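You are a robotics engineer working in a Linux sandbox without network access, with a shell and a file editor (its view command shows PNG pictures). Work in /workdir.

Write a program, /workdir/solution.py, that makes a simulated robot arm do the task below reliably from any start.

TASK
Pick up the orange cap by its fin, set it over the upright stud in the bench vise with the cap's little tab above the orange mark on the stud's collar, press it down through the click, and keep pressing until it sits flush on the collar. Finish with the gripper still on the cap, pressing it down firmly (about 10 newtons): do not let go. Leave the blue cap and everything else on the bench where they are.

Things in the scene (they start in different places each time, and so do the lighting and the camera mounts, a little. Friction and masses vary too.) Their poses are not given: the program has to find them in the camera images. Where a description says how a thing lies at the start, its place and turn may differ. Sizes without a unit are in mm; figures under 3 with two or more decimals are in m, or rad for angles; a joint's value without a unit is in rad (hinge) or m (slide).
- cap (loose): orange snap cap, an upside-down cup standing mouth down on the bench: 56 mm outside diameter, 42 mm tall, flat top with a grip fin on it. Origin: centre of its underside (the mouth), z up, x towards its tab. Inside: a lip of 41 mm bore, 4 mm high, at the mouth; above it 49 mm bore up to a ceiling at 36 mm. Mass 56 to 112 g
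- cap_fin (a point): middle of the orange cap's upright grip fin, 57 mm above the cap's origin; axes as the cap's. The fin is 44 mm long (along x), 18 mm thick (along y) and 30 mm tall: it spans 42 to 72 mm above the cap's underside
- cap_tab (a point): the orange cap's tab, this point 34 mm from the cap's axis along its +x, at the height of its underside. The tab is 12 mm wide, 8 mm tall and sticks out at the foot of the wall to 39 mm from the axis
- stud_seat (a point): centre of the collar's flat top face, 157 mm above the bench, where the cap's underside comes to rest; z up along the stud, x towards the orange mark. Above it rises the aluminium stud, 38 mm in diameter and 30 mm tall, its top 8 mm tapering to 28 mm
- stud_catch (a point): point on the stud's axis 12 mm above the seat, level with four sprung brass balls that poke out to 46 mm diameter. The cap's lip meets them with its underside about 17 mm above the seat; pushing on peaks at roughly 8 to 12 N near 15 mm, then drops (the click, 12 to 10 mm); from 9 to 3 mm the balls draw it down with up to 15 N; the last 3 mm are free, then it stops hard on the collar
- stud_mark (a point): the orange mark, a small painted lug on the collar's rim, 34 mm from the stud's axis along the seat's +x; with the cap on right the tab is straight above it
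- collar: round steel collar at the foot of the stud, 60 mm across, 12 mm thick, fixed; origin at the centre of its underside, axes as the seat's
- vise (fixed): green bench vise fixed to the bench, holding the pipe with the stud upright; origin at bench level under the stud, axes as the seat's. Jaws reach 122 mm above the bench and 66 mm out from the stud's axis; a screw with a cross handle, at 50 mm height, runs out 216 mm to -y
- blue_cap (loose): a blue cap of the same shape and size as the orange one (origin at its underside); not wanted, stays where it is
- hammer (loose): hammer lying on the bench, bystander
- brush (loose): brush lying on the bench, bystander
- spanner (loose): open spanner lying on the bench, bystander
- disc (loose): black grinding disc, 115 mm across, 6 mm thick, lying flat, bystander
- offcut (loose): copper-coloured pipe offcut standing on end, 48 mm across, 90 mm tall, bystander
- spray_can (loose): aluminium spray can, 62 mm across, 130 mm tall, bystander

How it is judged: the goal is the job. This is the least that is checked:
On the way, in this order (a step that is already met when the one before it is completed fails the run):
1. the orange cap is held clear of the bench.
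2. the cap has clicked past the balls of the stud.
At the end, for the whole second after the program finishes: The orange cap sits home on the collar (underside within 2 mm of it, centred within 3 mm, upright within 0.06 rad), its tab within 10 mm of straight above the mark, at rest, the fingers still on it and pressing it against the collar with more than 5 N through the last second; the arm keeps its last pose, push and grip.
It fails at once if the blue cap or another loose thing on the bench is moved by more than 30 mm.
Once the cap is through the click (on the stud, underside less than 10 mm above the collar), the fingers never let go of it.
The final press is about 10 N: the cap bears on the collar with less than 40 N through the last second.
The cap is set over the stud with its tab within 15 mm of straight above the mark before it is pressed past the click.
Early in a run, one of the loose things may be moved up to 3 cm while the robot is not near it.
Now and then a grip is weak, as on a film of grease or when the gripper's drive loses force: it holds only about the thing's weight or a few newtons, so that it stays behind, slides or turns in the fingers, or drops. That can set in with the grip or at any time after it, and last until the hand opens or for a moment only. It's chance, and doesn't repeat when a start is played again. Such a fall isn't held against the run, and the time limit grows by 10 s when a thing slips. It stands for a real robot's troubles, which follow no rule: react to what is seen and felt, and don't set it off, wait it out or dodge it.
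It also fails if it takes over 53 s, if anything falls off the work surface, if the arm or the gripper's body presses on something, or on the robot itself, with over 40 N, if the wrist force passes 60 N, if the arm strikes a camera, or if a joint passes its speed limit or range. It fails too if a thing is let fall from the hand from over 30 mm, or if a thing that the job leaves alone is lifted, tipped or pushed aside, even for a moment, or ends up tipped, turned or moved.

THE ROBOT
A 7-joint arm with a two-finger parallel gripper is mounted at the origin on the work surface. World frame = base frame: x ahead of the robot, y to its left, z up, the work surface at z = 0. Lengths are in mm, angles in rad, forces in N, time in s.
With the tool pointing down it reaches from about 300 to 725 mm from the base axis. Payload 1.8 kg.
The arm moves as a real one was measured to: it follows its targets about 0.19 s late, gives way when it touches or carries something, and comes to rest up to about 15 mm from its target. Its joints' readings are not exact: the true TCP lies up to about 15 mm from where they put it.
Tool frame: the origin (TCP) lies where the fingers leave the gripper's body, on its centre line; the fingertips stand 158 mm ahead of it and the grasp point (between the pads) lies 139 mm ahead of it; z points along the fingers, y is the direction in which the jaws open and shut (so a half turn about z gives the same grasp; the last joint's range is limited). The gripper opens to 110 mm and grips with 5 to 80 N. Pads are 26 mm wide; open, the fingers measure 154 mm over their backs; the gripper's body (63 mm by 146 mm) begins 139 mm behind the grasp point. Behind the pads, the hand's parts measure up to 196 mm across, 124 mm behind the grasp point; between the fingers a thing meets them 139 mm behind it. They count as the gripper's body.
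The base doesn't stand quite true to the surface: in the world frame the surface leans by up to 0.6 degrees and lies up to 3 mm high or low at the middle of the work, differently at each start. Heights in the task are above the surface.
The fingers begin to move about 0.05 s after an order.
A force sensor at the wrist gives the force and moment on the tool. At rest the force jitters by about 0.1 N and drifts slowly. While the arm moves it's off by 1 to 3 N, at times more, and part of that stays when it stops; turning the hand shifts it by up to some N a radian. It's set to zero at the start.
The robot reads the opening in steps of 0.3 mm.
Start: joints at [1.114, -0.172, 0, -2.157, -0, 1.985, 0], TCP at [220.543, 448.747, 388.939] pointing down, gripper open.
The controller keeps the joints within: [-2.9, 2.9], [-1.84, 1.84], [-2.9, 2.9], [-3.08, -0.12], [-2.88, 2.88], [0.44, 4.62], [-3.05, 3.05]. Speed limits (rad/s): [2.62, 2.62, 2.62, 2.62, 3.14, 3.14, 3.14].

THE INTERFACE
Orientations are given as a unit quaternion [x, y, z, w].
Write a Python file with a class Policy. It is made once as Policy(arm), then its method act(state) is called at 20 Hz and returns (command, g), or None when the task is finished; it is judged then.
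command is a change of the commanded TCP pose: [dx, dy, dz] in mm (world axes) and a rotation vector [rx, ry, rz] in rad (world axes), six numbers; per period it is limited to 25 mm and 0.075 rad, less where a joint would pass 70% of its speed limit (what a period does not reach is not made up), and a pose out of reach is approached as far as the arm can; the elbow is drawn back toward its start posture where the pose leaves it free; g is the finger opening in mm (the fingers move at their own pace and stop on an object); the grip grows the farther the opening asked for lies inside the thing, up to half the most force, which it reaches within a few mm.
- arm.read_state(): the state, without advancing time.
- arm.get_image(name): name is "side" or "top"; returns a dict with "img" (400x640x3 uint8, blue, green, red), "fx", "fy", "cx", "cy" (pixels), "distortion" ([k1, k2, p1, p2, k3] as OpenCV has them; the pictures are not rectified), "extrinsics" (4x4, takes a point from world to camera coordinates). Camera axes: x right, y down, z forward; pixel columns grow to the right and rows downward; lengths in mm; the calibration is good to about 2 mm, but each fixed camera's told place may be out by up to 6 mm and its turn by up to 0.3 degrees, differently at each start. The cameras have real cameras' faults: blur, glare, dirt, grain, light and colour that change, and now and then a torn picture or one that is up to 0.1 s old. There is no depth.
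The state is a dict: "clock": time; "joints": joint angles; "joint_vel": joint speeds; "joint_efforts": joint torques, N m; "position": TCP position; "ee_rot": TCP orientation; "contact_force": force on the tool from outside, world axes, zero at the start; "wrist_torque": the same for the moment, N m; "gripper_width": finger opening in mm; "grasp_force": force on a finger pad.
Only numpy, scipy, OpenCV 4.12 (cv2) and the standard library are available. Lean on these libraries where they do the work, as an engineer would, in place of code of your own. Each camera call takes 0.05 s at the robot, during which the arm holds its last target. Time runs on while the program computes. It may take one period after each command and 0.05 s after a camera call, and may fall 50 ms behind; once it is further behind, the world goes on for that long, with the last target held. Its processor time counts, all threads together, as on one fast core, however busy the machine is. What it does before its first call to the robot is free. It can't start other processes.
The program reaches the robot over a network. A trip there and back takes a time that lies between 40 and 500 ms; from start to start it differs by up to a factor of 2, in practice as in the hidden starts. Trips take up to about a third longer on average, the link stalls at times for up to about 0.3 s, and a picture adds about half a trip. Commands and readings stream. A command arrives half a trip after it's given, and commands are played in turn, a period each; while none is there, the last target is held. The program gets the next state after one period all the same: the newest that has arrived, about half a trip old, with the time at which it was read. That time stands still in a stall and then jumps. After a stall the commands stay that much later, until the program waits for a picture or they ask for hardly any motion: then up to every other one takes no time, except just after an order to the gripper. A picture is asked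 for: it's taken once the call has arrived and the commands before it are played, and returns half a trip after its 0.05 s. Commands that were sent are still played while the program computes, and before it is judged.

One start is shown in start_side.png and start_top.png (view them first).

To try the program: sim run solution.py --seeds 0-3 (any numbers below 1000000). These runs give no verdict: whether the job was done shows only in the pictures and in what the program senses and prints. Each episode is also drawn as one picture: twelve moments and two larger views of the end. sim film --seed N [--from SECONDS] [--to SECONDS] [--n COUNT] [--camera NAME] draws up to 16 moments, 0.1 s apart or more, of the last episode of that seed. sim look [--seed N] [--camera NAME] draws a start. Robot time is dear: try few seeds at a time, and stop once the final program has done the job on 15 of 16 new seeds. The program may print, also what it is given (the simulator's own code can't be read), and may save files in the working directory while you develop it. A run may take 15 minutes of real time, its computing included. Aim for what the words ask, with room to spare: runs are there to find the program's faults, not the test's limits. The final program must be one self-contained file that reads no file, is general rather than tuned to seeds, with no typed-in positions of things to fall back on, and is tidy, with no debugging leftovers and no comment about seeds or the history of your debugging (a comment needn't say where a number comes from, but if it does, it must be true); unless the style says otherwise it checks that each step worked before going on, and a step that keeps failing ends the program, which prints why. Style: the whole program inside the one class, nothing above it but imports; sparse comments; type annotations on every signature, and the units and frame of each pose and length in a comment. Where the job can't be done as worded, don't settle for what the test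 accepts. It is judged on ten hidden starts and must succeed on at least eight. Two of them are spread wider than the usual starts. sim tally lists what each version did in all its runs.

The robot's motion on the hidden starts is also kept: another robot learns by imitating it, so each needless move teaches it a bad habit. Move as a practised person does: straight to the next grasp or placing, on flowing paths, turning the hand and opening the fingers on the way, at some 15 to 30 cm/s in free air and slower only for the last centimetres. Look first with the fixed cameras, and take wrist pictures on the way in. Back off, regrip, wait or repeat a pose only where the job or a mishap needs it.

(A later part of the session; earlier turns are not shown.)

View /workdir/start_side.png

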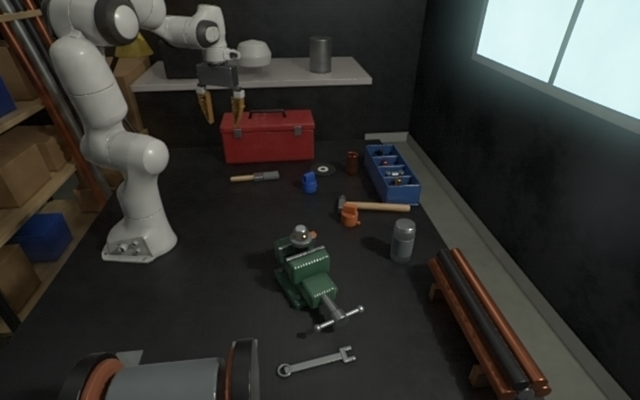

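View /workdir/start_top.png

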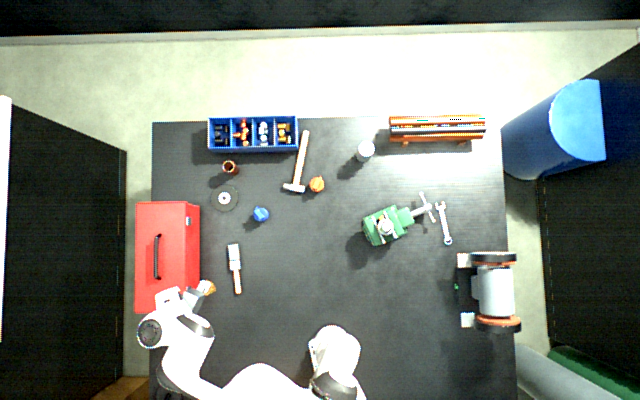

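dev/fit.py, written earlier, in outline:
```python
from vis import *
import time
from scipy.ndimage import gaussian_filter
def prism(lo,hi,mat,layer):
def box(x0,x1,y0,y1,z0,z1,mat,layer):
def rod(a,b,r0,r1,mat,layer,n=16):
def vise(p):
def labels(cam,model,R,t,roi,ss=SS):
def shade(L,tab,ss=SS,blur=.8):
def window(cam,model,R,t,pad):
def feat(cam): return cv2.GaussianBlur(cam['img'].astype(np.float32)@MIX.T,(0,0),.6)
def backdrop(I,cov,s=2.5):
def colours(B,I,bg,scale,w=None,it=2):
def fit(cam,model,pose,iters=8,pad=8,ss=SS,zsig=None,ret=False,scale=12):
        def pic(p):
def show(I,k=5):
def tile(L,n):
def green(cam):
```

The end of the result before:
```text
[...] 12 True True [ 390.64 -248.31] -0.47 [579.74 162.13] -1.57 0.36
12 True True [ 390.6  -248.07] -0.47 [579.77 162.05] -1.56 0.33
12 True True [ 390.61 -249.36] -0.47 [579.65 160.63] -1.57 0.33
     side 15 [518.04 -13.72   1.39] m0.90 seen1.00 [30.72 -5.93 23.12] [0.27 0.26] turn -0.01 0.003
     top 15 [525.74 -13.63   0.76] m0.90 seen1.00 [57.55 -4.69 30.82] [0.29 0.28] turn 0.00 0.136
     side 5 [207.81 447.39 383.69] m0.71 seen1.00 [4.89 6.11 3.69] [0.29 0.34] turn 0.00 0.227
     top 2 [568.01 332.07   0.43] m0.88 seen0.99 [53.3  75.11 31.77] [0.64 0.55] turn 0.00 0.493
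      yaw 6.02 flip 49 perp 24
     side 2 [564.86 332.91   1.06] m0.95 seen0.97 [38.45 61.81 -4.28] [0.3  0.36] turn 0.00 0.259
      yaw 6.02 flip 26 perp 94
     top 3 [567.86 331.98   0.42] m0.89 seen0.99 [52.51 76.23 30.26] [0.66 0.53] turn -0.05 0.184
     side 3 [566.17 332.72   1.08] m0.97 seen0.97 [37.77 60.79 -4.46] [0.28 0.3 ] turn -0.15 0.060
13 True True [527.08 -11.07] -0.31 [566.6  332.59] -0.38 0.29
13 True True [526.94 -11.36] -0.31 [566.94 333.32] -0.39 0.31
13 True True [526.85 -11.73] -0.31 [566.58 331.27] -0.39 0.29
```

```bash
cd /workdir; mkdir -p logs; cat > dev/tail.py <<'E'


import pickle as _pk
np.set_printoptions(suppress=True,precision=1,linewidth=200)
_Base=Policy
class Policy(_Base):
    def __init__(s,arm):
        super().__init__(arm);s.L=[];s.P=[];s.ph='';s.name=None
    def say(s,*a): print('%5.2f'%s.state['clock'],*a)
    def act(s,st):
        r=super().act(st)
        s.L.append(dict(st,target=s.target.copy(),ph=s.ph,pose=s._pose(),h=s._height(),x=s.x.copy(),g=s.opening))
        if r is None:
            p=s._pose();s.say('END h %.1f'%s._height(),'F',st['contact_force'],'tilt',(p[3:5]-s._bench_tilt())*1e3,'yawerr %.2f'%s._unwrap(p[5]-s.held_turn-s.vise_yaw,0),'lat',(s._held_point(s.x)-s._seat_point(s.x))[:2],'dq',s.x[s.JOINTS]*1e3,s.name)
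            _pk.dump((s.L,s.P),open('/workdir/logs/%s.pkl'%s.name,'wb'))
        return r
    def _look(s,n):
        v=super()._look(n);s.P.append((s.ph,{k:v[k] for k in v if k!='colours'},s.state,s.x.copy(),(s.cap_yaw,s.vise_yaw,s.held_turn)));return v
    def _find_cap(s,*a):
        r=super()._find_cap(*a);s.name=s.name or 'r%d_%d'%tuple(s.x[s.SEAT]);s.say('cap',r,s.x[s.CAP],'%.2f'%s.cap_yaw,'seat',s.x[s.SEAT],'%.2f'%s.vise_yaw);return r
    def _fit(s,*a,**k):
        s.f=super()._fit(*a,**k);return s.f
    def _note_hand(s,*a):
        p=s._pose();super()._note_hand(*a);s.hs='hand m%.2f d%s v%.0f'%(s.f['match'],(s._pose()-p)[:3],s._speed())
    def _check_cap(s):
        c=s.x[s.CAP].copy();r=super()._check_cap();s.say('check_cap',r,s.hs,'cap d',s.x[s.CAP]-c,'m%.2f seen%.2f turn %.2f'%(s.f['match'],s.f['seen'],s.f['turn']));return r
    def _check_held(s):
        c=s._held_point(s.x)-s._seat_point(s.x);r=super()._check_held();s.say('check_held',r,s.hs,'rel',c,'->',s._held_point(s.x)-s._seat_point(s.x),'grip',s.x[s.GRIP],'m%.2f seen%.2f pitch %.2f+-%.2f'%(s.f['match'],s.f['seen'],s.f['turn'],s.f['turn_noise']**.5));return r
    def _misfits(s,v,R,*a):
        m=super()._misfits(v,R,*a)
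        if len(R)==2:s.say('tab margin %.0f'%(m[1]-m[0]))
        return m
    def _note_grip(s):
        d=s._pose()[:3]-s._cap_point(s.x);super()._note_grip();s.say('grip: tip-cap',d,'grip',s.x[s.GRIP],'w %.1f f %.1f'%(s.state['gripper_width'],s.state['grasp_force']))
    def _lower(s,g,*a):
        s.ph='lower';r=yield from super()._lower(g,*a);s.say('lower',r,(s._pose()-g)*[1,1,1,1e3,1e3,1e3]);s.ph='';return r
    def _push(s,u):
        s.ph='push';r=yield from super()._push(u);s.say('push',r,'dF',s.forces[-1]-u);s.ph='';return r
    def _travel(s,*a):
        s.ph='travel';yield from super()._travel(*a);s.ph=''
E
cat > dev/run.sh <<'E'
cd /workdir; cat solution.py dev/tail.py > dev/logged.py; sim run dev/logged.py --seeds $1 | grep -v "printed:"
E
cat > dev/l2.py <<'E'
import sys,pickle,numpy as np
np.set_printoptions(suppress=True,precision=1,linewidth=200)
L,P=pickle.load(open('logs/%s.pkl'%sys.argv[1],'rb'));a,b=float(sys.argv[2]),float(sys.argv[3]);k=int(sys.argv[4]) if len(sys.argv)>4 else 1
for l in L[::k]:
    if a<=l['clock']<=b:print('%5.2f %-6s'%(l['clock'],l['ph']),l['target'][:3],l['pose'][:3],l['pose'][3:5]*1e3,'h%.1f'%l['h'],'F',l['contact_force'],'w%.1f g%.1f'%(l['gripper_width'],l['grasp_force']))
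E
sh dev/run.sh 0-3
```

```text
seed 0: ran (11.33 s, 0.29 s of it while the program computed)
  peaks (forces smoothed over 0.04 s; joint_speed as a share of its limit): {'wrist_N': 18.26, 'joint_speed': 0.24}
     0.23 cap True [459.1 241.2] 0.01 seat [ 522.  -126.7] -0.45
     2.68 check_cap True hand m0.85 d[ 0.3 -0.9 -0.3] v1 cap d [0.7 0.5] m0.98 seen0.97 turn -0.00
     3.62 lower True [-1.9 -1.   4.  -4.5  4.  -5.2]
     3.92 grip: tip-cap [ 1.   0.3 47.1] grip [ -0.2   0.  200.2] w 16.0 f 40.5
     6.67 check_held True hand m0.85 d[ 0.2 -0.5 -0.2] v8 rel [-3.1 -1.3 48.2] -> [-0.1  0.4 48.2] grip [  1.8  -0.3 200. ] m0.98 seen0.59 pitch -0.00+-0.01
     6.67 tab margin 107
     7.78 lower False [ 1.  -0.1 21.7 -0.3  4.4  0.2]
    10.00 check_held True hand m0.76 d[ 0. -0. -0.] v1 rel [ 1.4  0.4 -0.1] -> [ 1.6 -0.5 -0.1] grip [  2.2  -0.2 200.1] m0.97 seen0.61 pitch 0.00+-0.02
    10.00 push home dF [-1.8  1.2 10.1]
    The cap is home and pressed.
    10.00 END h -0.1 F [-0.3 -2.   9.3] tilt [ -1. -13.] yawerr 0.00 lat [ 1.6 -0.5] dq [ 2.2  6.1  2.6 -2.8  2.3  0.6  0. ] r521_-126
seed 1: ran (11.8 s, 0.29 s of it while the program computed)
  peaks (forces smoothed over 0.04 s; joint_speed as a share of its limit): {'wrist_N': 18.29, 'joint_speed': 0.28}
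     0.25 cap True [454.5 335.6] 0.05 seat [541.8 -49.5] 0.45
     2.58 check_cap True hand m0.66 d[0. 0. 0.] v2 cap d [-0.2  0.3] m0.95 seen0.96 turn 0.02
     3.53 lower True [-0.1 -0.5  2.6 -6.6  4.  -6.4]
     3.83 grip: tip-cap [ 2.4  1.  45. ] grip [ -1.8   0.  200.1] w 16.0 f 40.5
     6.78 check_held True hand m0.87 d[-0.5 -0.3 -0. ] v3 rel [-4.3  2.8 48.5] -> [-3.6  8.7 48.9] grip [ -0.3  -0.4 199.8] m0.96 seen0.52 pitch 0.05+-0.02
     6.78 tab margin 37
     8.18 lower False [-0.  -2.7 20.9 -5.5  3.7  0.6]
    10.47 check_held True hand m0.88 d[-0.1 -0.  -0.1] v1 rel [ 0.7 -1.9  0.1] -> [ 0.9  0.8 -0.3] grip [  0.4  -0.7 199.6] m0.96 seen0.51 pitch 0.03+-0.02
    10.47 push home dF [-2.5 -0.6 10.9]
    The cap is home and pressed.
    10.47 END h -0.3 F [-3.4 -0.8  9.9] tilt [ -0.1 -12.1] yawerr 0.00 lat [0.9 0.8] dq [ 4.5  2.9  4.4 -6.1  4.7 -4.6  0. ] r541_-49
seed 2: ran (14.97 s, 0.38 s of it while the program computed)
  peaks (forces smoothed over 0.04 s; joint_speed as a share of its limit): {'wrist_N': 17.93, 'joint_speed': 0.24}
     0.34 cap True [538.3 234.7] -0.53 seat [ 451.9 -284. ] -0.40
     3.24 check_cap True hand m0.86 d[-0.6  1.9  0.8] v1 cap d [13.  12.8] m0.96 seen0.95 turn -0.15
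     4.94 lower True [ 3.8  2.2  0.4  2.3  2.7 -2.3]
     5.38 grip: tip-cap [ 5.2  2.5 43.1] grip [ -1.6   0.  200. ] w 16.0 f 40.8
     9.17 check_held True hand m0.71 d[ 1.7  2.6 -0.2] v3 rel [-7.4  2.4 49. ] -> [ 1.9  7.  49.5] grip [  2.8  -0.5 199.7] m0.99 seen0.58 pitch -0.02+-0.01
     9.17 tab margin 167
    10.81 lower False [ 0.6 -0.6 21.1  0.9  1.1  0.1]
    13.60 check_held True hand m0.63 d[-0.1  0.  -0. ] v1 rel [ 0.7  0.4 -1. ] -> [ 0.6  0.  -0.9] grip [  2.8  -0.3 199.8] m0.97 seen0.61 pitch -0.00+-0.01
    13.60 push home dF [-1.7  1.6 10.7]
    The cap is home and pressed.
    13.60 END h -0.9 F [-2.3  0.7  9.6] tilt [ -8.7 -19.8] yawerr 0.00 lat [0.6 0. ] dq [ 4.9  1.9  5.5 -4.7  4.7 -1.1  0.1] r451_-283
seed 3: ran (14.54 s, 0.39 s of it while the program computed)
  peaks (forces smoothed over 0.04 s; joint_speed as a share of its limit): {'wrist_N': 22.02, 'joint_speed': 0.22}
     0.23 cap True [606.6 228.6] 1.03 seat [ 589.2 -293.2] 0.08
     3.41 check_cap True hand m0.96 d[-0.9 -0.2 -0.6] v4 cap d [21.3 -8.9] m0.98 seen1.00 turn 0.01
     5.06 lower True [ 4.1  0.9 -0.4  0.2 -0.   5.3]
     5.34 grip: tip-cap [ 5.8  1.8 41.9] grip [ -4.3   0.  200. ] w 16.0 f 40.3
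     9.05 check_held True hand m0.79 d[0.7 1.9 0.3] v4 rel [ 0.4  2.9 47.9] -> [ 5.4  9.5 48.5] grip [ -2.   -0.6 199.8] m0.99 seen0.57 pitch 0.01+-0.01
     9.05 tab margin 187
    10.31 lower False [ 2.3 -0.7 20.8  2.   4.7 -0.6]
    13.17 check_held True hand m0.70 d[0.  0.1 0.1] v1 rel [-0.2  1.8 -3.5] -> [ 0.2  1.4 -3.2] grip [ -1.6  -0.5 199.8] m0.97 seen0.60 pitch -0.01+-0.01
    13.17 push home dF [-1.5  0.9 11. ]
    The cap is home and pressed.
    13.17 END h -3.2 F [-1.4  0.6  9.7] tilt [ -5.6 -17.6] yawerr -0.00 lat [0.2 1.4] dq [ 2.8  2.   3.3 -4.8  4.1 -6.3  0.1] r589_-293
seed 0 drawn, picture: /workdir/pics/film_21_0.png
seed 1 drawn, picture: /workdir/pics/film_21_1.png
seed 2 drawn, picture: /workdir/pics/film_21_2.png
seed 3 drawn, picture: /workdir/pics/film_21_3.png
4 run
```

View /workdir/pics/film_21_3.png

```bash
cd /workdir; python3 dev/l2.py r589_-293 2 14 2; cat > dev/v5.py <<'E'
from fit import *
import sys
out=[]
for n in sys.argv[1:]:
    L,P=pickle.load(open('logs/%s.pkl'%n,'rb'))
    for ph,im,st,x,_ in P[2:]:
        if im['name']!='side':continue
        R=Rot.from_quat(st['ee_rot']).as_matrix();p=st['position'];u,v=proj(im,p+R[:,2]*185).astype(int)
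        out.append(cv2.resize(im['img'][max(v-35,0):v+35,u-26:u+26],None,fx=5,fy=5,interpolation=cv2.INTER_CUBIC))
cv2.imwrite('data/F.png',tile(out,6))
E
python3 dev/v5.py r521_-126 r541_-49 r451_-283 r589_-293
```

View /workdir/data/F.png

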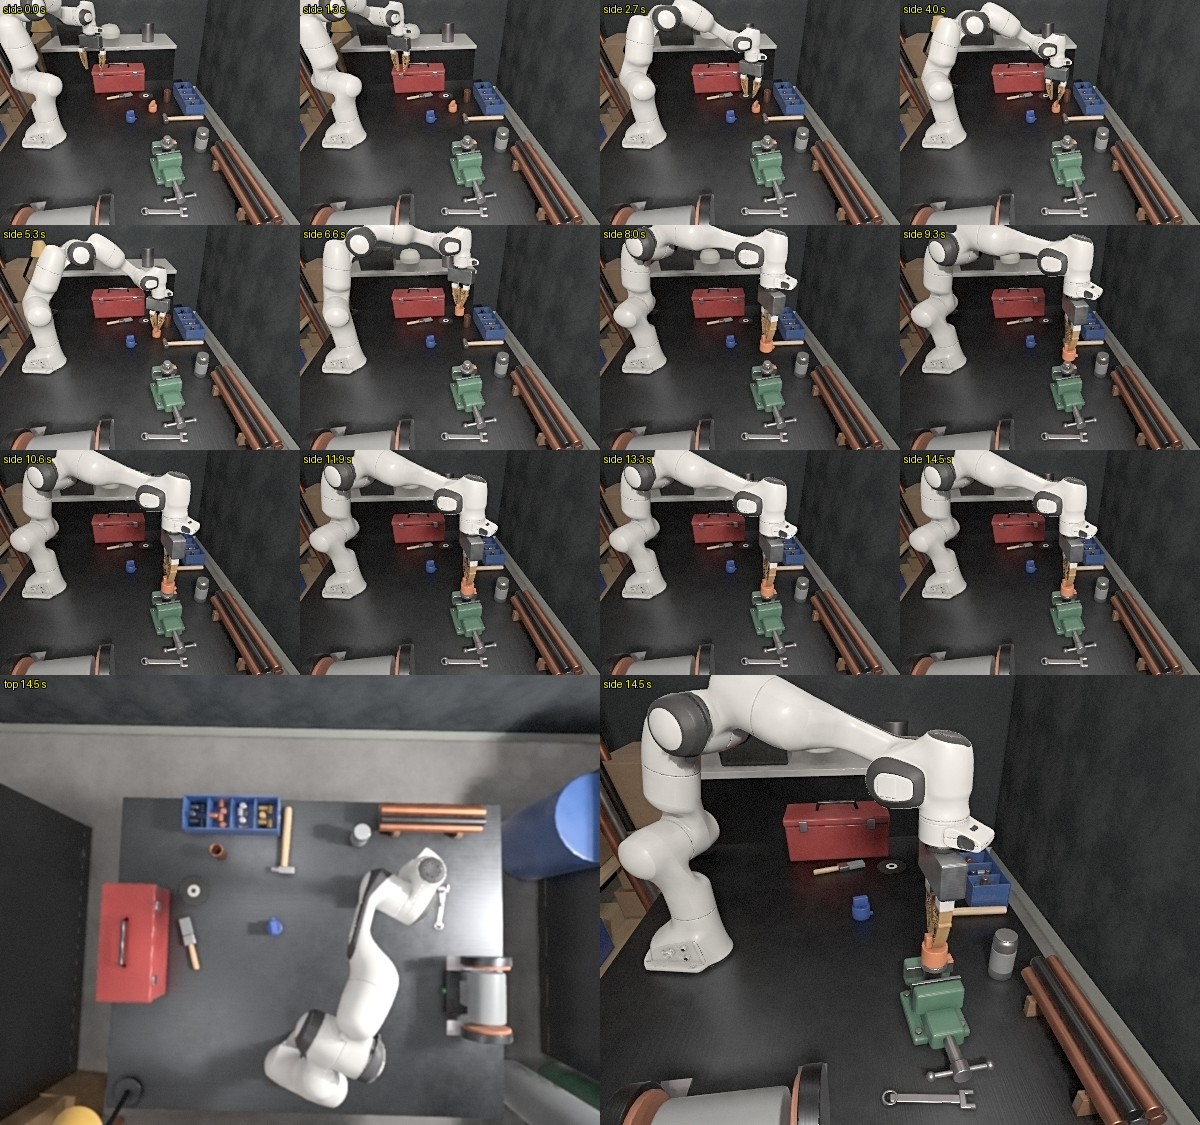

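```text
 2.07 travel [547.2 264.7 160.7] [464.8 293.6 199.2] [-10.7   3.6] h199.1 F [-1.3 -0.5  0.9] w47.9 g0.0
 2.17 travel [566.9 253.6 147. ] [489.7 278.7 186.2] [-13.1   4.1] h186.1 F [-0.5  0.2 -0.2] w47.9 g0.0
 2.27 travel [583.4 244.3 134.3] [513.  265.2 172.1] [-14.2   5.7] h172.0 F [ 1.5 -0.  -0.2] w47.9 g0.0
 2.37 travel [596.2 237.1 123.2] [534.4 253.1 157.7] [-15.1   7.6] h157.6 F [0.9 0.6 0. ] w47.9 g0.0
 2.48 travel [604.7 232.3 114.2] [554.9 241.4 142.5] [-16.6   9.4] h142.4 F [ 0.5 -0.6 -0.2] w47.9 g0.0
 2.57 travel [608.5 230.2 108. ] [569.9 232.5 130.5] [-18.8  10.6] h130.3 F [-0.3 -0.6 -0.6] w47.9 g0.0
 2.67 travel [608.6 230.1 105.2] [582.9 225.  118.8] [-21.5  11.9] h118.6 F [ 1.2 -0.2 -2.2] w47.9 g0.0
 2.77        [608.6 230.1 105.1] [591.8 220.6 109.2] [-23.7  13.2] h109.1 F [ 0.8 -1.  -0.9] w47.9 g0.0
 2.87        [608.6 230.1 105.1] [596.6 219.3 102.3] [-25.1  14.5] h102.1 F [ 0.9 -0.7 -1. ] w47.9 g0.0
 2.98        [608.6 230.1 105.1] [598.  220.8  98.5] [-24.1  16.4] h98.3 F [ 0.2 -0.5 -1.1] w47.9 g0.0
 3.08        [608.6 230.1 105.1] [598.1 223.3  98.1] [-21.  17.] h98.0 F [-0.8 -0.5 -0.2] w47.9 g0.0
 3.17        [608.6 230.1 105.1] [598.6 225.3  98.9] [-17.5  16.2] h98.7 F [-0.   0.  -0.4] w47.9 g0.0
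 3.27 lower  [613.6 228.3 103.9] [598.4 227.1  98.9] [-10.9  18.8] h98.9 F [ 0.  -0.  -0.3] w47.9 g0.0
 3.50 lower  [623.5 225.8  97.6] [598.4 227.3  98.8] [-9.  19.7] h98.7 F [-0.2 -0.3 -0.4] w47.9 g0.0
 3.60 lower  [630.4 224.1  91.9] [598.8 227.1  98.8] [-7.5 19.4] h98.7 F [-0.9  0.1 -0.2] w47.9 g0.0
 3.71 lower  [634.8 223.1  87.5] [602.9 225.9  98.4] [-4.4 14.3] h98.4 F [-0.5  0.3  0.3] w47.9 g0.0
 3.81 lower  [637.5 222.7  84.2] [609.1 223.4  95.5] [-2.2  8.5] h95.5 F [0.4 0.5 0.4] w47.9 g0.0
 3.91 lower  [639.3 223.   81.9] [615.3 220.6  90.3] [-1.5  5.1] h90.3 F [0.2 0.3 0.1] w47.9 g0.0
 4.00 lower  [640.6 223.4  80.7] [619.6 219.   84.8] [-1.4  4.5] h84.8 F [ 0.4 -0.8  0.1] w47.9 g0.0
 4.10 lower  [641.2 223.7  76.1] [622.8 218.7  79.7] [-0.9  5.2] h79.7 F [-0.  -0.4 -0.2] w47.9 g0.0
 4.21 lower  [641.6 223.4  67.2] [625.  220.   76.1] [0.6 5.7] h76.1 F [ 0.6 -0.1 -0.4] w47.9 g0.0
 4.31 lower  [641.7 222.6  60.3] [626.5 221.9  74. ] [2.9 4.7] h74.0 F [ 0.2 -0.3  0.2] w47.9 g0.0
 4.41 lower  [641.5 221.5  55.3] [627.7 223.2  70.6] [4.3 2.5] h70.6 F [-0.1  0.1  0.3] w47.9 g0.0
 4.51 lower  [641.1 220.6  51.8] [629.  223.5  64.8] [3.8 0.9] h64.9 F [-0.1  0.3 -0. ] w47.9 g0.0
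 4.61 lower  [640.5 220.   49.1] [630.  222.9  57.8] [1.7 0.8] h57.8 F [ 0.2  0.1 -0.1] w47.9 g0.0
 4.70 lower  [639.8 219.7  46.6] [630.6 221.9  51.9] [-0.6  1.4] h51.9 F [0.1 0.2 0.1] w47.9 g0.0
 4.80 lower  [639.  219.6  44.1] [631.1 221.   47.1] [-2.3  1.9] h47.1 F [-0.1 -0.1 -1.1] w47.9 g0.0
 4.91 lower  [638.1 219.4  41.6] [631.6 220.5  44.1] [-2.9  1.6] h44.1 F [-0.3  0.4 -0.6] w47.9 g0.0
 4.99 lower  [637.1 219.3  39.1] [632.  220.5  42.5] [-2.5  0.6] h42.6 F [-0.4 -0.1 -0.3] w47.9 g0.0
 5.10        [637.1 219.3  43.5] [632.1 220.5  40.9] [-1.9 -1.2] h40.9 F [ 0.1 -0.4  0.7] w47.9 g0.5
 5.21        [637.1 219.3  43.5] [632.8 220.5  40.3] [-1.2 -4. ] h40.3 F [ 0.4 -1.   3.6] w41.3 g4.1
 5.30        [637.1 219.3  43.5] [633.9 221.3  41.9] [ 0.7 -7.8] h41.9 F [-0.   0.5  0. ] w16.0 g40.3
 5.40 travel [637.1 219.3  48.1] [633.6 221.4  41.6] [ 0.4 -7.3] h-158.4 F [-0.8 -0.1  4.4] w16.0 g40.4
 5.50 travel [637.1 219.3  60.7] [633.6 221.4  41.6] [ 0.4 -7.2] h-158.4 F [-0.6 -0.1  3.6] w16.0 g40.4
 5.60 travel [637.1 219.3  79.6] [633.6 221.3  41.7] [ 0.5 -7.3] h-158.3 F [ 0.1 -0.1  1.2] w16.0 g40.4
 5.71 travel [637.1 219.3 103.3] [634.  221.2  42.4] [ 0.7 -8.3] h-157.6 F [-0.3  0.2 -1.6] w16.0 g40.3
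 5.80 travel [637.  217.3 130.1] [635.1 221.5  46.8] [  1.7 -12.1] h-153.2 F [-0.  -0.2 -3.3] w16.0 g40.3
 5.90 travel [636.5 210.4 158.4] [635.7 221.8  59.8] [  2.2 -12.9] h-140.2 F [-1.3  0.5 -3.1] w16.0 g40.3
 6.01 travel [635.6 198.9 186.6] [636.6 222.2  84.4] [  3.8 -13.8] h-115.6 F [-1.1  0.1 -3.3] w16.0 g40.3
 6.11 travel [634.4 183.4 212.9] [637.4 220.9 113.8] [  6.5 -15.7] h-86.2 F [ 0.6  0.3 -0.7] w16.0 g40.3
 6.21 travel [632.9 164.3 235.9] [637.4 215.4 145.6] [  9.3 -17.5] h-54.4 F [-0.5  0.2 -0.1] w16.0 g40.3
 6.27 travel [631.2 141.9 253.7] [637.  209.8 163.9] [ 10.8 -18.2] h-36.1 F [-0.7  2.4 -0.8] w16.0 g40.3
 6.40 travel [629.3 116.8 264.9] [635.7 190.2 202.2] [ 12.8 -18.9] h2.2 F [ 0.8  1.7 -1.5] w16.0 g40.3
 6.49 travel [627.2  89.4 268. ] [634.8 172.7 223.7] [ 13.2 -19.8] h23.6 F [-0.1  0.2 -0.1] w16.0 g40.3
 6.61 travel [625.   60.2 268. ] [633.4 146.9 243.8] [ 11.8 -19.1] h43.8 F [0.7 0.8 1.1] w16.0 g40.3
 6.71 travel [622.7  29.6 268. ] [632.7 121.6 255.2] [  9.8 -18.2] h55.2 F [-0.9  1.5 -0.8] w16.0 g40.3
 6.80 travel [620.3  -2.  268. ] [633.4  95.9 261. ] [  7.2 -18.1] h61.0 F [ 0.6  0.4 -0.8] w16.0 g40.3
 6.91 travel [617.8 -34.1 268. ] [633.5  62.9 262.2] [  3.3 -16.3] h62.2 F [ 1.2 -0.1 -0.9] w16.0 g40.3
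 7.00 travel [615.4 -66.2 268. ] [631.7  33.3 260.5] [ -0.2 -11.1] h60.6 F [ 1.4  0.  -1.5] w16.0 g40.3
 7.10 travel [613.  -97.9 268. ] [628.7   0.1 258.7] [-3.6 -5.3] h58.7 F [ 1.6  0.7 -1.7] w16.0 g40.3
 7.20 travel [ 610.6 -128.7  268. ] [625.3 -33.6 257.8] [-6.7 -1.7] h57.8 F [ 0.  -0.6 -1.9] w16.0 g40.3
 7.30 travel [ 608.4 -158.2  268. ] [621.9 -67.3 257.8] [-10.   -0.6] h57.9 F [ 0.8 -0.7 -2. ] w16.0 g40.3
 7.32 travel [ 606.3 -186.   268. ] [621.3 -72.9 257.8] [-10.6  -0.5] h57.9 F [-0.1 -0.8 -1.2] w16.0 g40.3
 7.51 travel [ 604.3 -211.6  268. ] [ 611.2 -133.6  258.7] [-16.3   0.5] h58.8 F [ 1.1 -2.4 -1.7] w16.0 g40.3
 7.61 travel [ 602.6 -234.5  268. ] [ 605.8 -156.7  258.9] [-16.2   0.7] h59.0 F [-0.7 -0.5 -0.8] w16.0 g40.3
 7.71 travel [ 601.1 -254.4  268. ] [ 601.1 -177.1  259.2] [-14.3   1.2] h59.3 F [-0.2 -0.3 -1.3] w16.0 g40.3
 7.80 travel [ 599.8 -270.7  267.8] [ 597.8 -197.4  259.7] [-12.7   1.5] h59.8 F [-0.9 -2.1 -0.5] w16.0 g40.3
 7.89 travel [ 598.9 -282.9  265.8] [ 595.  -218.8  259.9] [-11.7   2. ] h60.0 F [-0.4 -1.2  0.6] w16.0 g40.3
 8.01 travel [ 598.3 -290.8  262.5] [ 592.1 -244.7  259.7] [-10.8   3.1] h59.7 F [-0.1 -1.2 -0.8] w16.0 g40.3
 8.11 travel [ 598.1 -293.7  259.4] [ 590.4 -263.6  259.1] [-10.2   4.5] h59.2 F [ 0.3 -1.5 -0.1] w16.0 g40.3
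 8.20 travel [ 598.1 -293.7  258. ] [ 589.5 -277.6  257.9] [-10.4   5.6] h58.0 F [-1.  -1.7 -1.2] w16.0 g40.3
 8.31        [ 598.1 -293.7  258. ] [ 589.1 -289.6  255.3] [-11.7   7.2] h55.4 F [-0.4 -1.3 -0.5] w16.0 g40.3
 8.40        [ 598.1 -293.7  258. ] [ 589.2 -295.3  252.2] [-12.    9.8] h52.3 F [-0.3 -2.1 -0.8] w16.0 g40.3
 8.50        [ 598.1 -293.7  258. ] [ 589.8 -296.3  249. ] [-9.5 12.6] h49.1 F [-0.1 -1.  -1.4] w16.0 g40.3
 8.60        [ 598.1 -293.7  258. ] [ 591.2 -294.6  247.3] [-6.3 13. ] h47.4 F [ 0.2 -0.4 -1.4] w16.0 g40.3
 8.71        [ 598.1 -293.7  258. ] [ 592.9 -292.3  247.2] [-3.2 11.1] h47.3 F [ 0.3 -0.3 -1.5] w16.0 g40.3
 8.81        [ 598.1 -293.7  258. ] [ 594.1 -291.1  247.6] [-0.8  8.6] h47.7 F [ 0.  -0.6 -1.2] w16.0 g40.3
 9.11 lower  [ 595.6 -297.7  254.2] [ 596.1 -285.8  247.4] [13.9  4.7] h48.4 F [ 0.  -0.2 -1.4] w16.0 g40.3
 9.21 lower  [ 594.  -300.   250.4] [ 596.1 -285.8  247.2] [15.3  4.2] h48.3 F [-0.1 -0.4 -1. ] w16.0 g40.3
 9.30 lower  [ 593.  -301.7  247.6] [ 595.9 -286.3  247.1] [16.2  3.9] h48.2 F [-0.1 -0.3 -0.8] w16.0 g40.3
 9.40 lower  [ 592.3 -302.8  245.2] [ 594.6 -288.1  246.5] [15.9  5.5] h47.5 F [-0.  -0.6 -0.8] w16.0 g40.3
 9.50 lower  [ 592.2 -303.4  243.2] [ 592.3 -290.1  244.5] [15.   9.8] h45.5 F [ 0.3 -1.1 -0.4] w16.0 g40.3
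 9.60 lower  [ 592.4 -303.8  241.6] [ 590.9 -292.2  241.5] [12.9 12.1] h42.6 F [-0.2 -0.8 -0.7] w16.0 g40.3
 9.70 lower  [ 592.3 -303.8  238.4] [ 590.7 -293.7  238.4] [ 9.9 12. ] h39.5 F [-0.3 -0.8 -1.1] w16.0 g40.3
 9.81 lower  [ 591.9 -303.7  235.9] [ 591.4 -294.7  235.2] [ 6.3 10.3] h36.2 F [-0.  -0.5 -1. ] w16.0 g40.3
 9.90 lower  [ 591.3 -303.6  233.4] [ 592.3 -295.1  232.4] [3.5 8. ] h33.5 F [ 0.1 -0.7 -0.6] w16.0 g40.3
 9.99 lower  [ 590.5 -303.4  231.7] [ 593.  -295.4  229.3] [1.5 6.3] h30.4 F [ 0.  -0.5 -1.8] w16.0 g40.3
10.10 lower  [ 589.8 -303.3  229.2] [ 593.4 -295.6  225.7] [0.1 5.1] h26.7 F [ 0.4 -0.2 -1.3] w16.0 g40.3
10.21 lower  [ 589.1 -303.   226.7] [ 593.3 -295.9  222.3] [-0.6  4.4] h23.4 F [ 0.2 -0.5 -1.1] w16.0 g40.3
10.31 push   [ 588.8 -302.9  224. ] [ 592.6 -295.6  219.8] [0.1 4.7] h20.8 F [-0.7 -0.6 -0.7] w16.0 g40.3
10.41 push   [ 588.8 -302.9  221. ] [ 591.6 -295.   217.9] [1.2 4.4] h18.9 F [-0.4 -0.1 -0.8] w16.0 g40.3
10.51 push   [ 588.8 -302.9  218. ] [ 591.1 -294.7  215.9] [0.8 2.8] h17.0 F [-0.4 -0.2 -0.7] w16.0 g40.3
10.61 push   [ 588.8 -302.9  215. ] [ 590.9 -294.6  213.3] [0.5 1.4] h14.4 F [-0.2 -0.   1.5] w16.0 g40.4
10.71 push   [ 588.8 -302.9  212. ] [ 590.6 -293.9  212.5] [1.1 0.7] h13.6 F [-0.5  0.1  2.2] w16.0 g40.5
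10.81 push   [ 588.8 -302.9  209. ] [ 590.5 -293.7  212.4] [ 0.3 -1.4] h13.5 F [-0.8  0.2  3.5] w16.0 g40.5
10.90 push   [ 588.8 -302.9  206. ] [ 590.5 -293.7  212.3] [-0.3 -3.6] h13.4 F [-0.9  0.   4.8] w16.0 g40.6
11.00 push   [ 588.8 -302.9  203. ] [ 590.5 -293.6  212.2] [-0.8 -5.8] h13.2 F [-0.7  0.3  6.3] w16.0 g40.7
11.08 push   [ 588.8 -302.9  200. ] [ 590.5 -293.6  212.1] [-1.4 -7.6] h13.1 F [-1.1  0.6  7.4] w16.0 g40.9
11.21 push   [ 588.8 -302.9  198.5] [ 590.6 -293.5  211.9] [ -2.1 -10.2] h12.9 F [-1.3  0.6  9.4] w16.0 g41.0
11.31 push   [ 588.8 -302.9  195.5] [ 590.5 -293.5  211.8] [ -2.8 -12. ] h12.8 F [-1.5  0.6 10. ] w16.0 g41.1
11.41 push   [ 588.8 -302.9  192.5] [ 590.5 -293.4  211.7] [ -3.3 -13.3] h12.8 F [-1.6  0.7 10.8] w16.0 g41.1
11.50 push   [ 588.8 -302.9  189.5] [ 590.6 -293.4  211.6] [ -3.8 -14.7] h12.6 F [-1.9  0.8 11.9] w16.0 g41.3
11.60 push   [ 588.8 -302.9  186.5] [ 590.7 -293.5  211.4] [ -4.5 -16.6] h12.4 F [-2.1  0.6 13. ] w16.0 g41.5
11.69 push   [ 588.8 -302.9  183.5] [ 590.9 -293.5  211.1] [ -5.3 -18.3] h12.1 F [-2.2  1.  14.2] w16.0 g41.6
11.79 push   [ 588.8 -302.9  180.5] [ 591.2 -293.8  210.1] [ -6.4 -20.4] h11.1 F [-2.3  0.7 13.5] w16.0 g41.5
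11.90 push   [ 588.8 -302.9  178.9] [ 590.  -293.2  204.9] [ -5.2 -18.7] h5.9 F [-0.3  0.3  3.7] w16.0 g40.7
12.01 push   [ 588.8 -302.9  175.9] [ 588.7 -292.8  195.5] [ -5.  -15.7] h-3.5 F [ 1.4 -1.1  2.7] w16.0 g41.5
12.11 push   [ 588.7 -302.9  177.9] [ 589.3 -293.   195.4] [ -6.3 -17.5] h-3.6 F [-2.7  1.1 13.2] w16.0 g41.8
12.21 push   [ 588.6 -302.9  180.7] [ 589.3 -293.   195.4] [ -6.1 -17.5] h-3.6 F [-3.1  1.5 14. ] w16.0 g41.8
12.31 push   [ 588.5 -302.9  182.8] [ 589.3 -293.   195.4] [ -6.1 -17.5] h-3.6 F [-2.7  1.3 13.6] w16.0 g41.8
12.41 push   [ 588.5 -302.9  183.9] [ 589.3 -293.   195.4] [ -6.1 -17.6] h-3.5 F [-2.3  0.8 12.3] w16.0 g41.8
12.50 push   [ 588.5 -302.9  184.5] [ 589.3 -293.   195.5] [ -6.1 -17.6] h-3.5 F [-2.1  0.8 11.4] w16.0 g41.8
12.60 push   [ 588.5 -302.9  185. ] [ 589.3 -293.   195.5] [ -6.2 -17.6] h-3.5 F [-1.8  0.7 10.9] w16.0 g41.8
12.70 push   [ 588.5 -302.9  185.4] [ 589.3 -293.   195.5] [ -6.2 -17.6] h-3.5 F [-1.8  0.6 10.4] w16.0 g41.8
12.81 push   [ 588.5 -302.9  185.7] [ 589.3 -293.   195.5] [ -6.2 -17.6] h-3.5 F [-1.5  0.7 10.2] w16.0 g41.8
12.91 push   [ 588.5 -302.9  186. ] [ 589.3 -293.   195.5] [ -6.2 -17.6] h-3.5 F [-1.4  0.7  9.9] w16.0 g41.8
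12.99        [ 588.5 -302.9  186.1] [ 589.4 -293.1  195.9] [ -7.2 -17.9] h-3.2 F [-1.4  0.6  9.7] w16.0 g41.8
```

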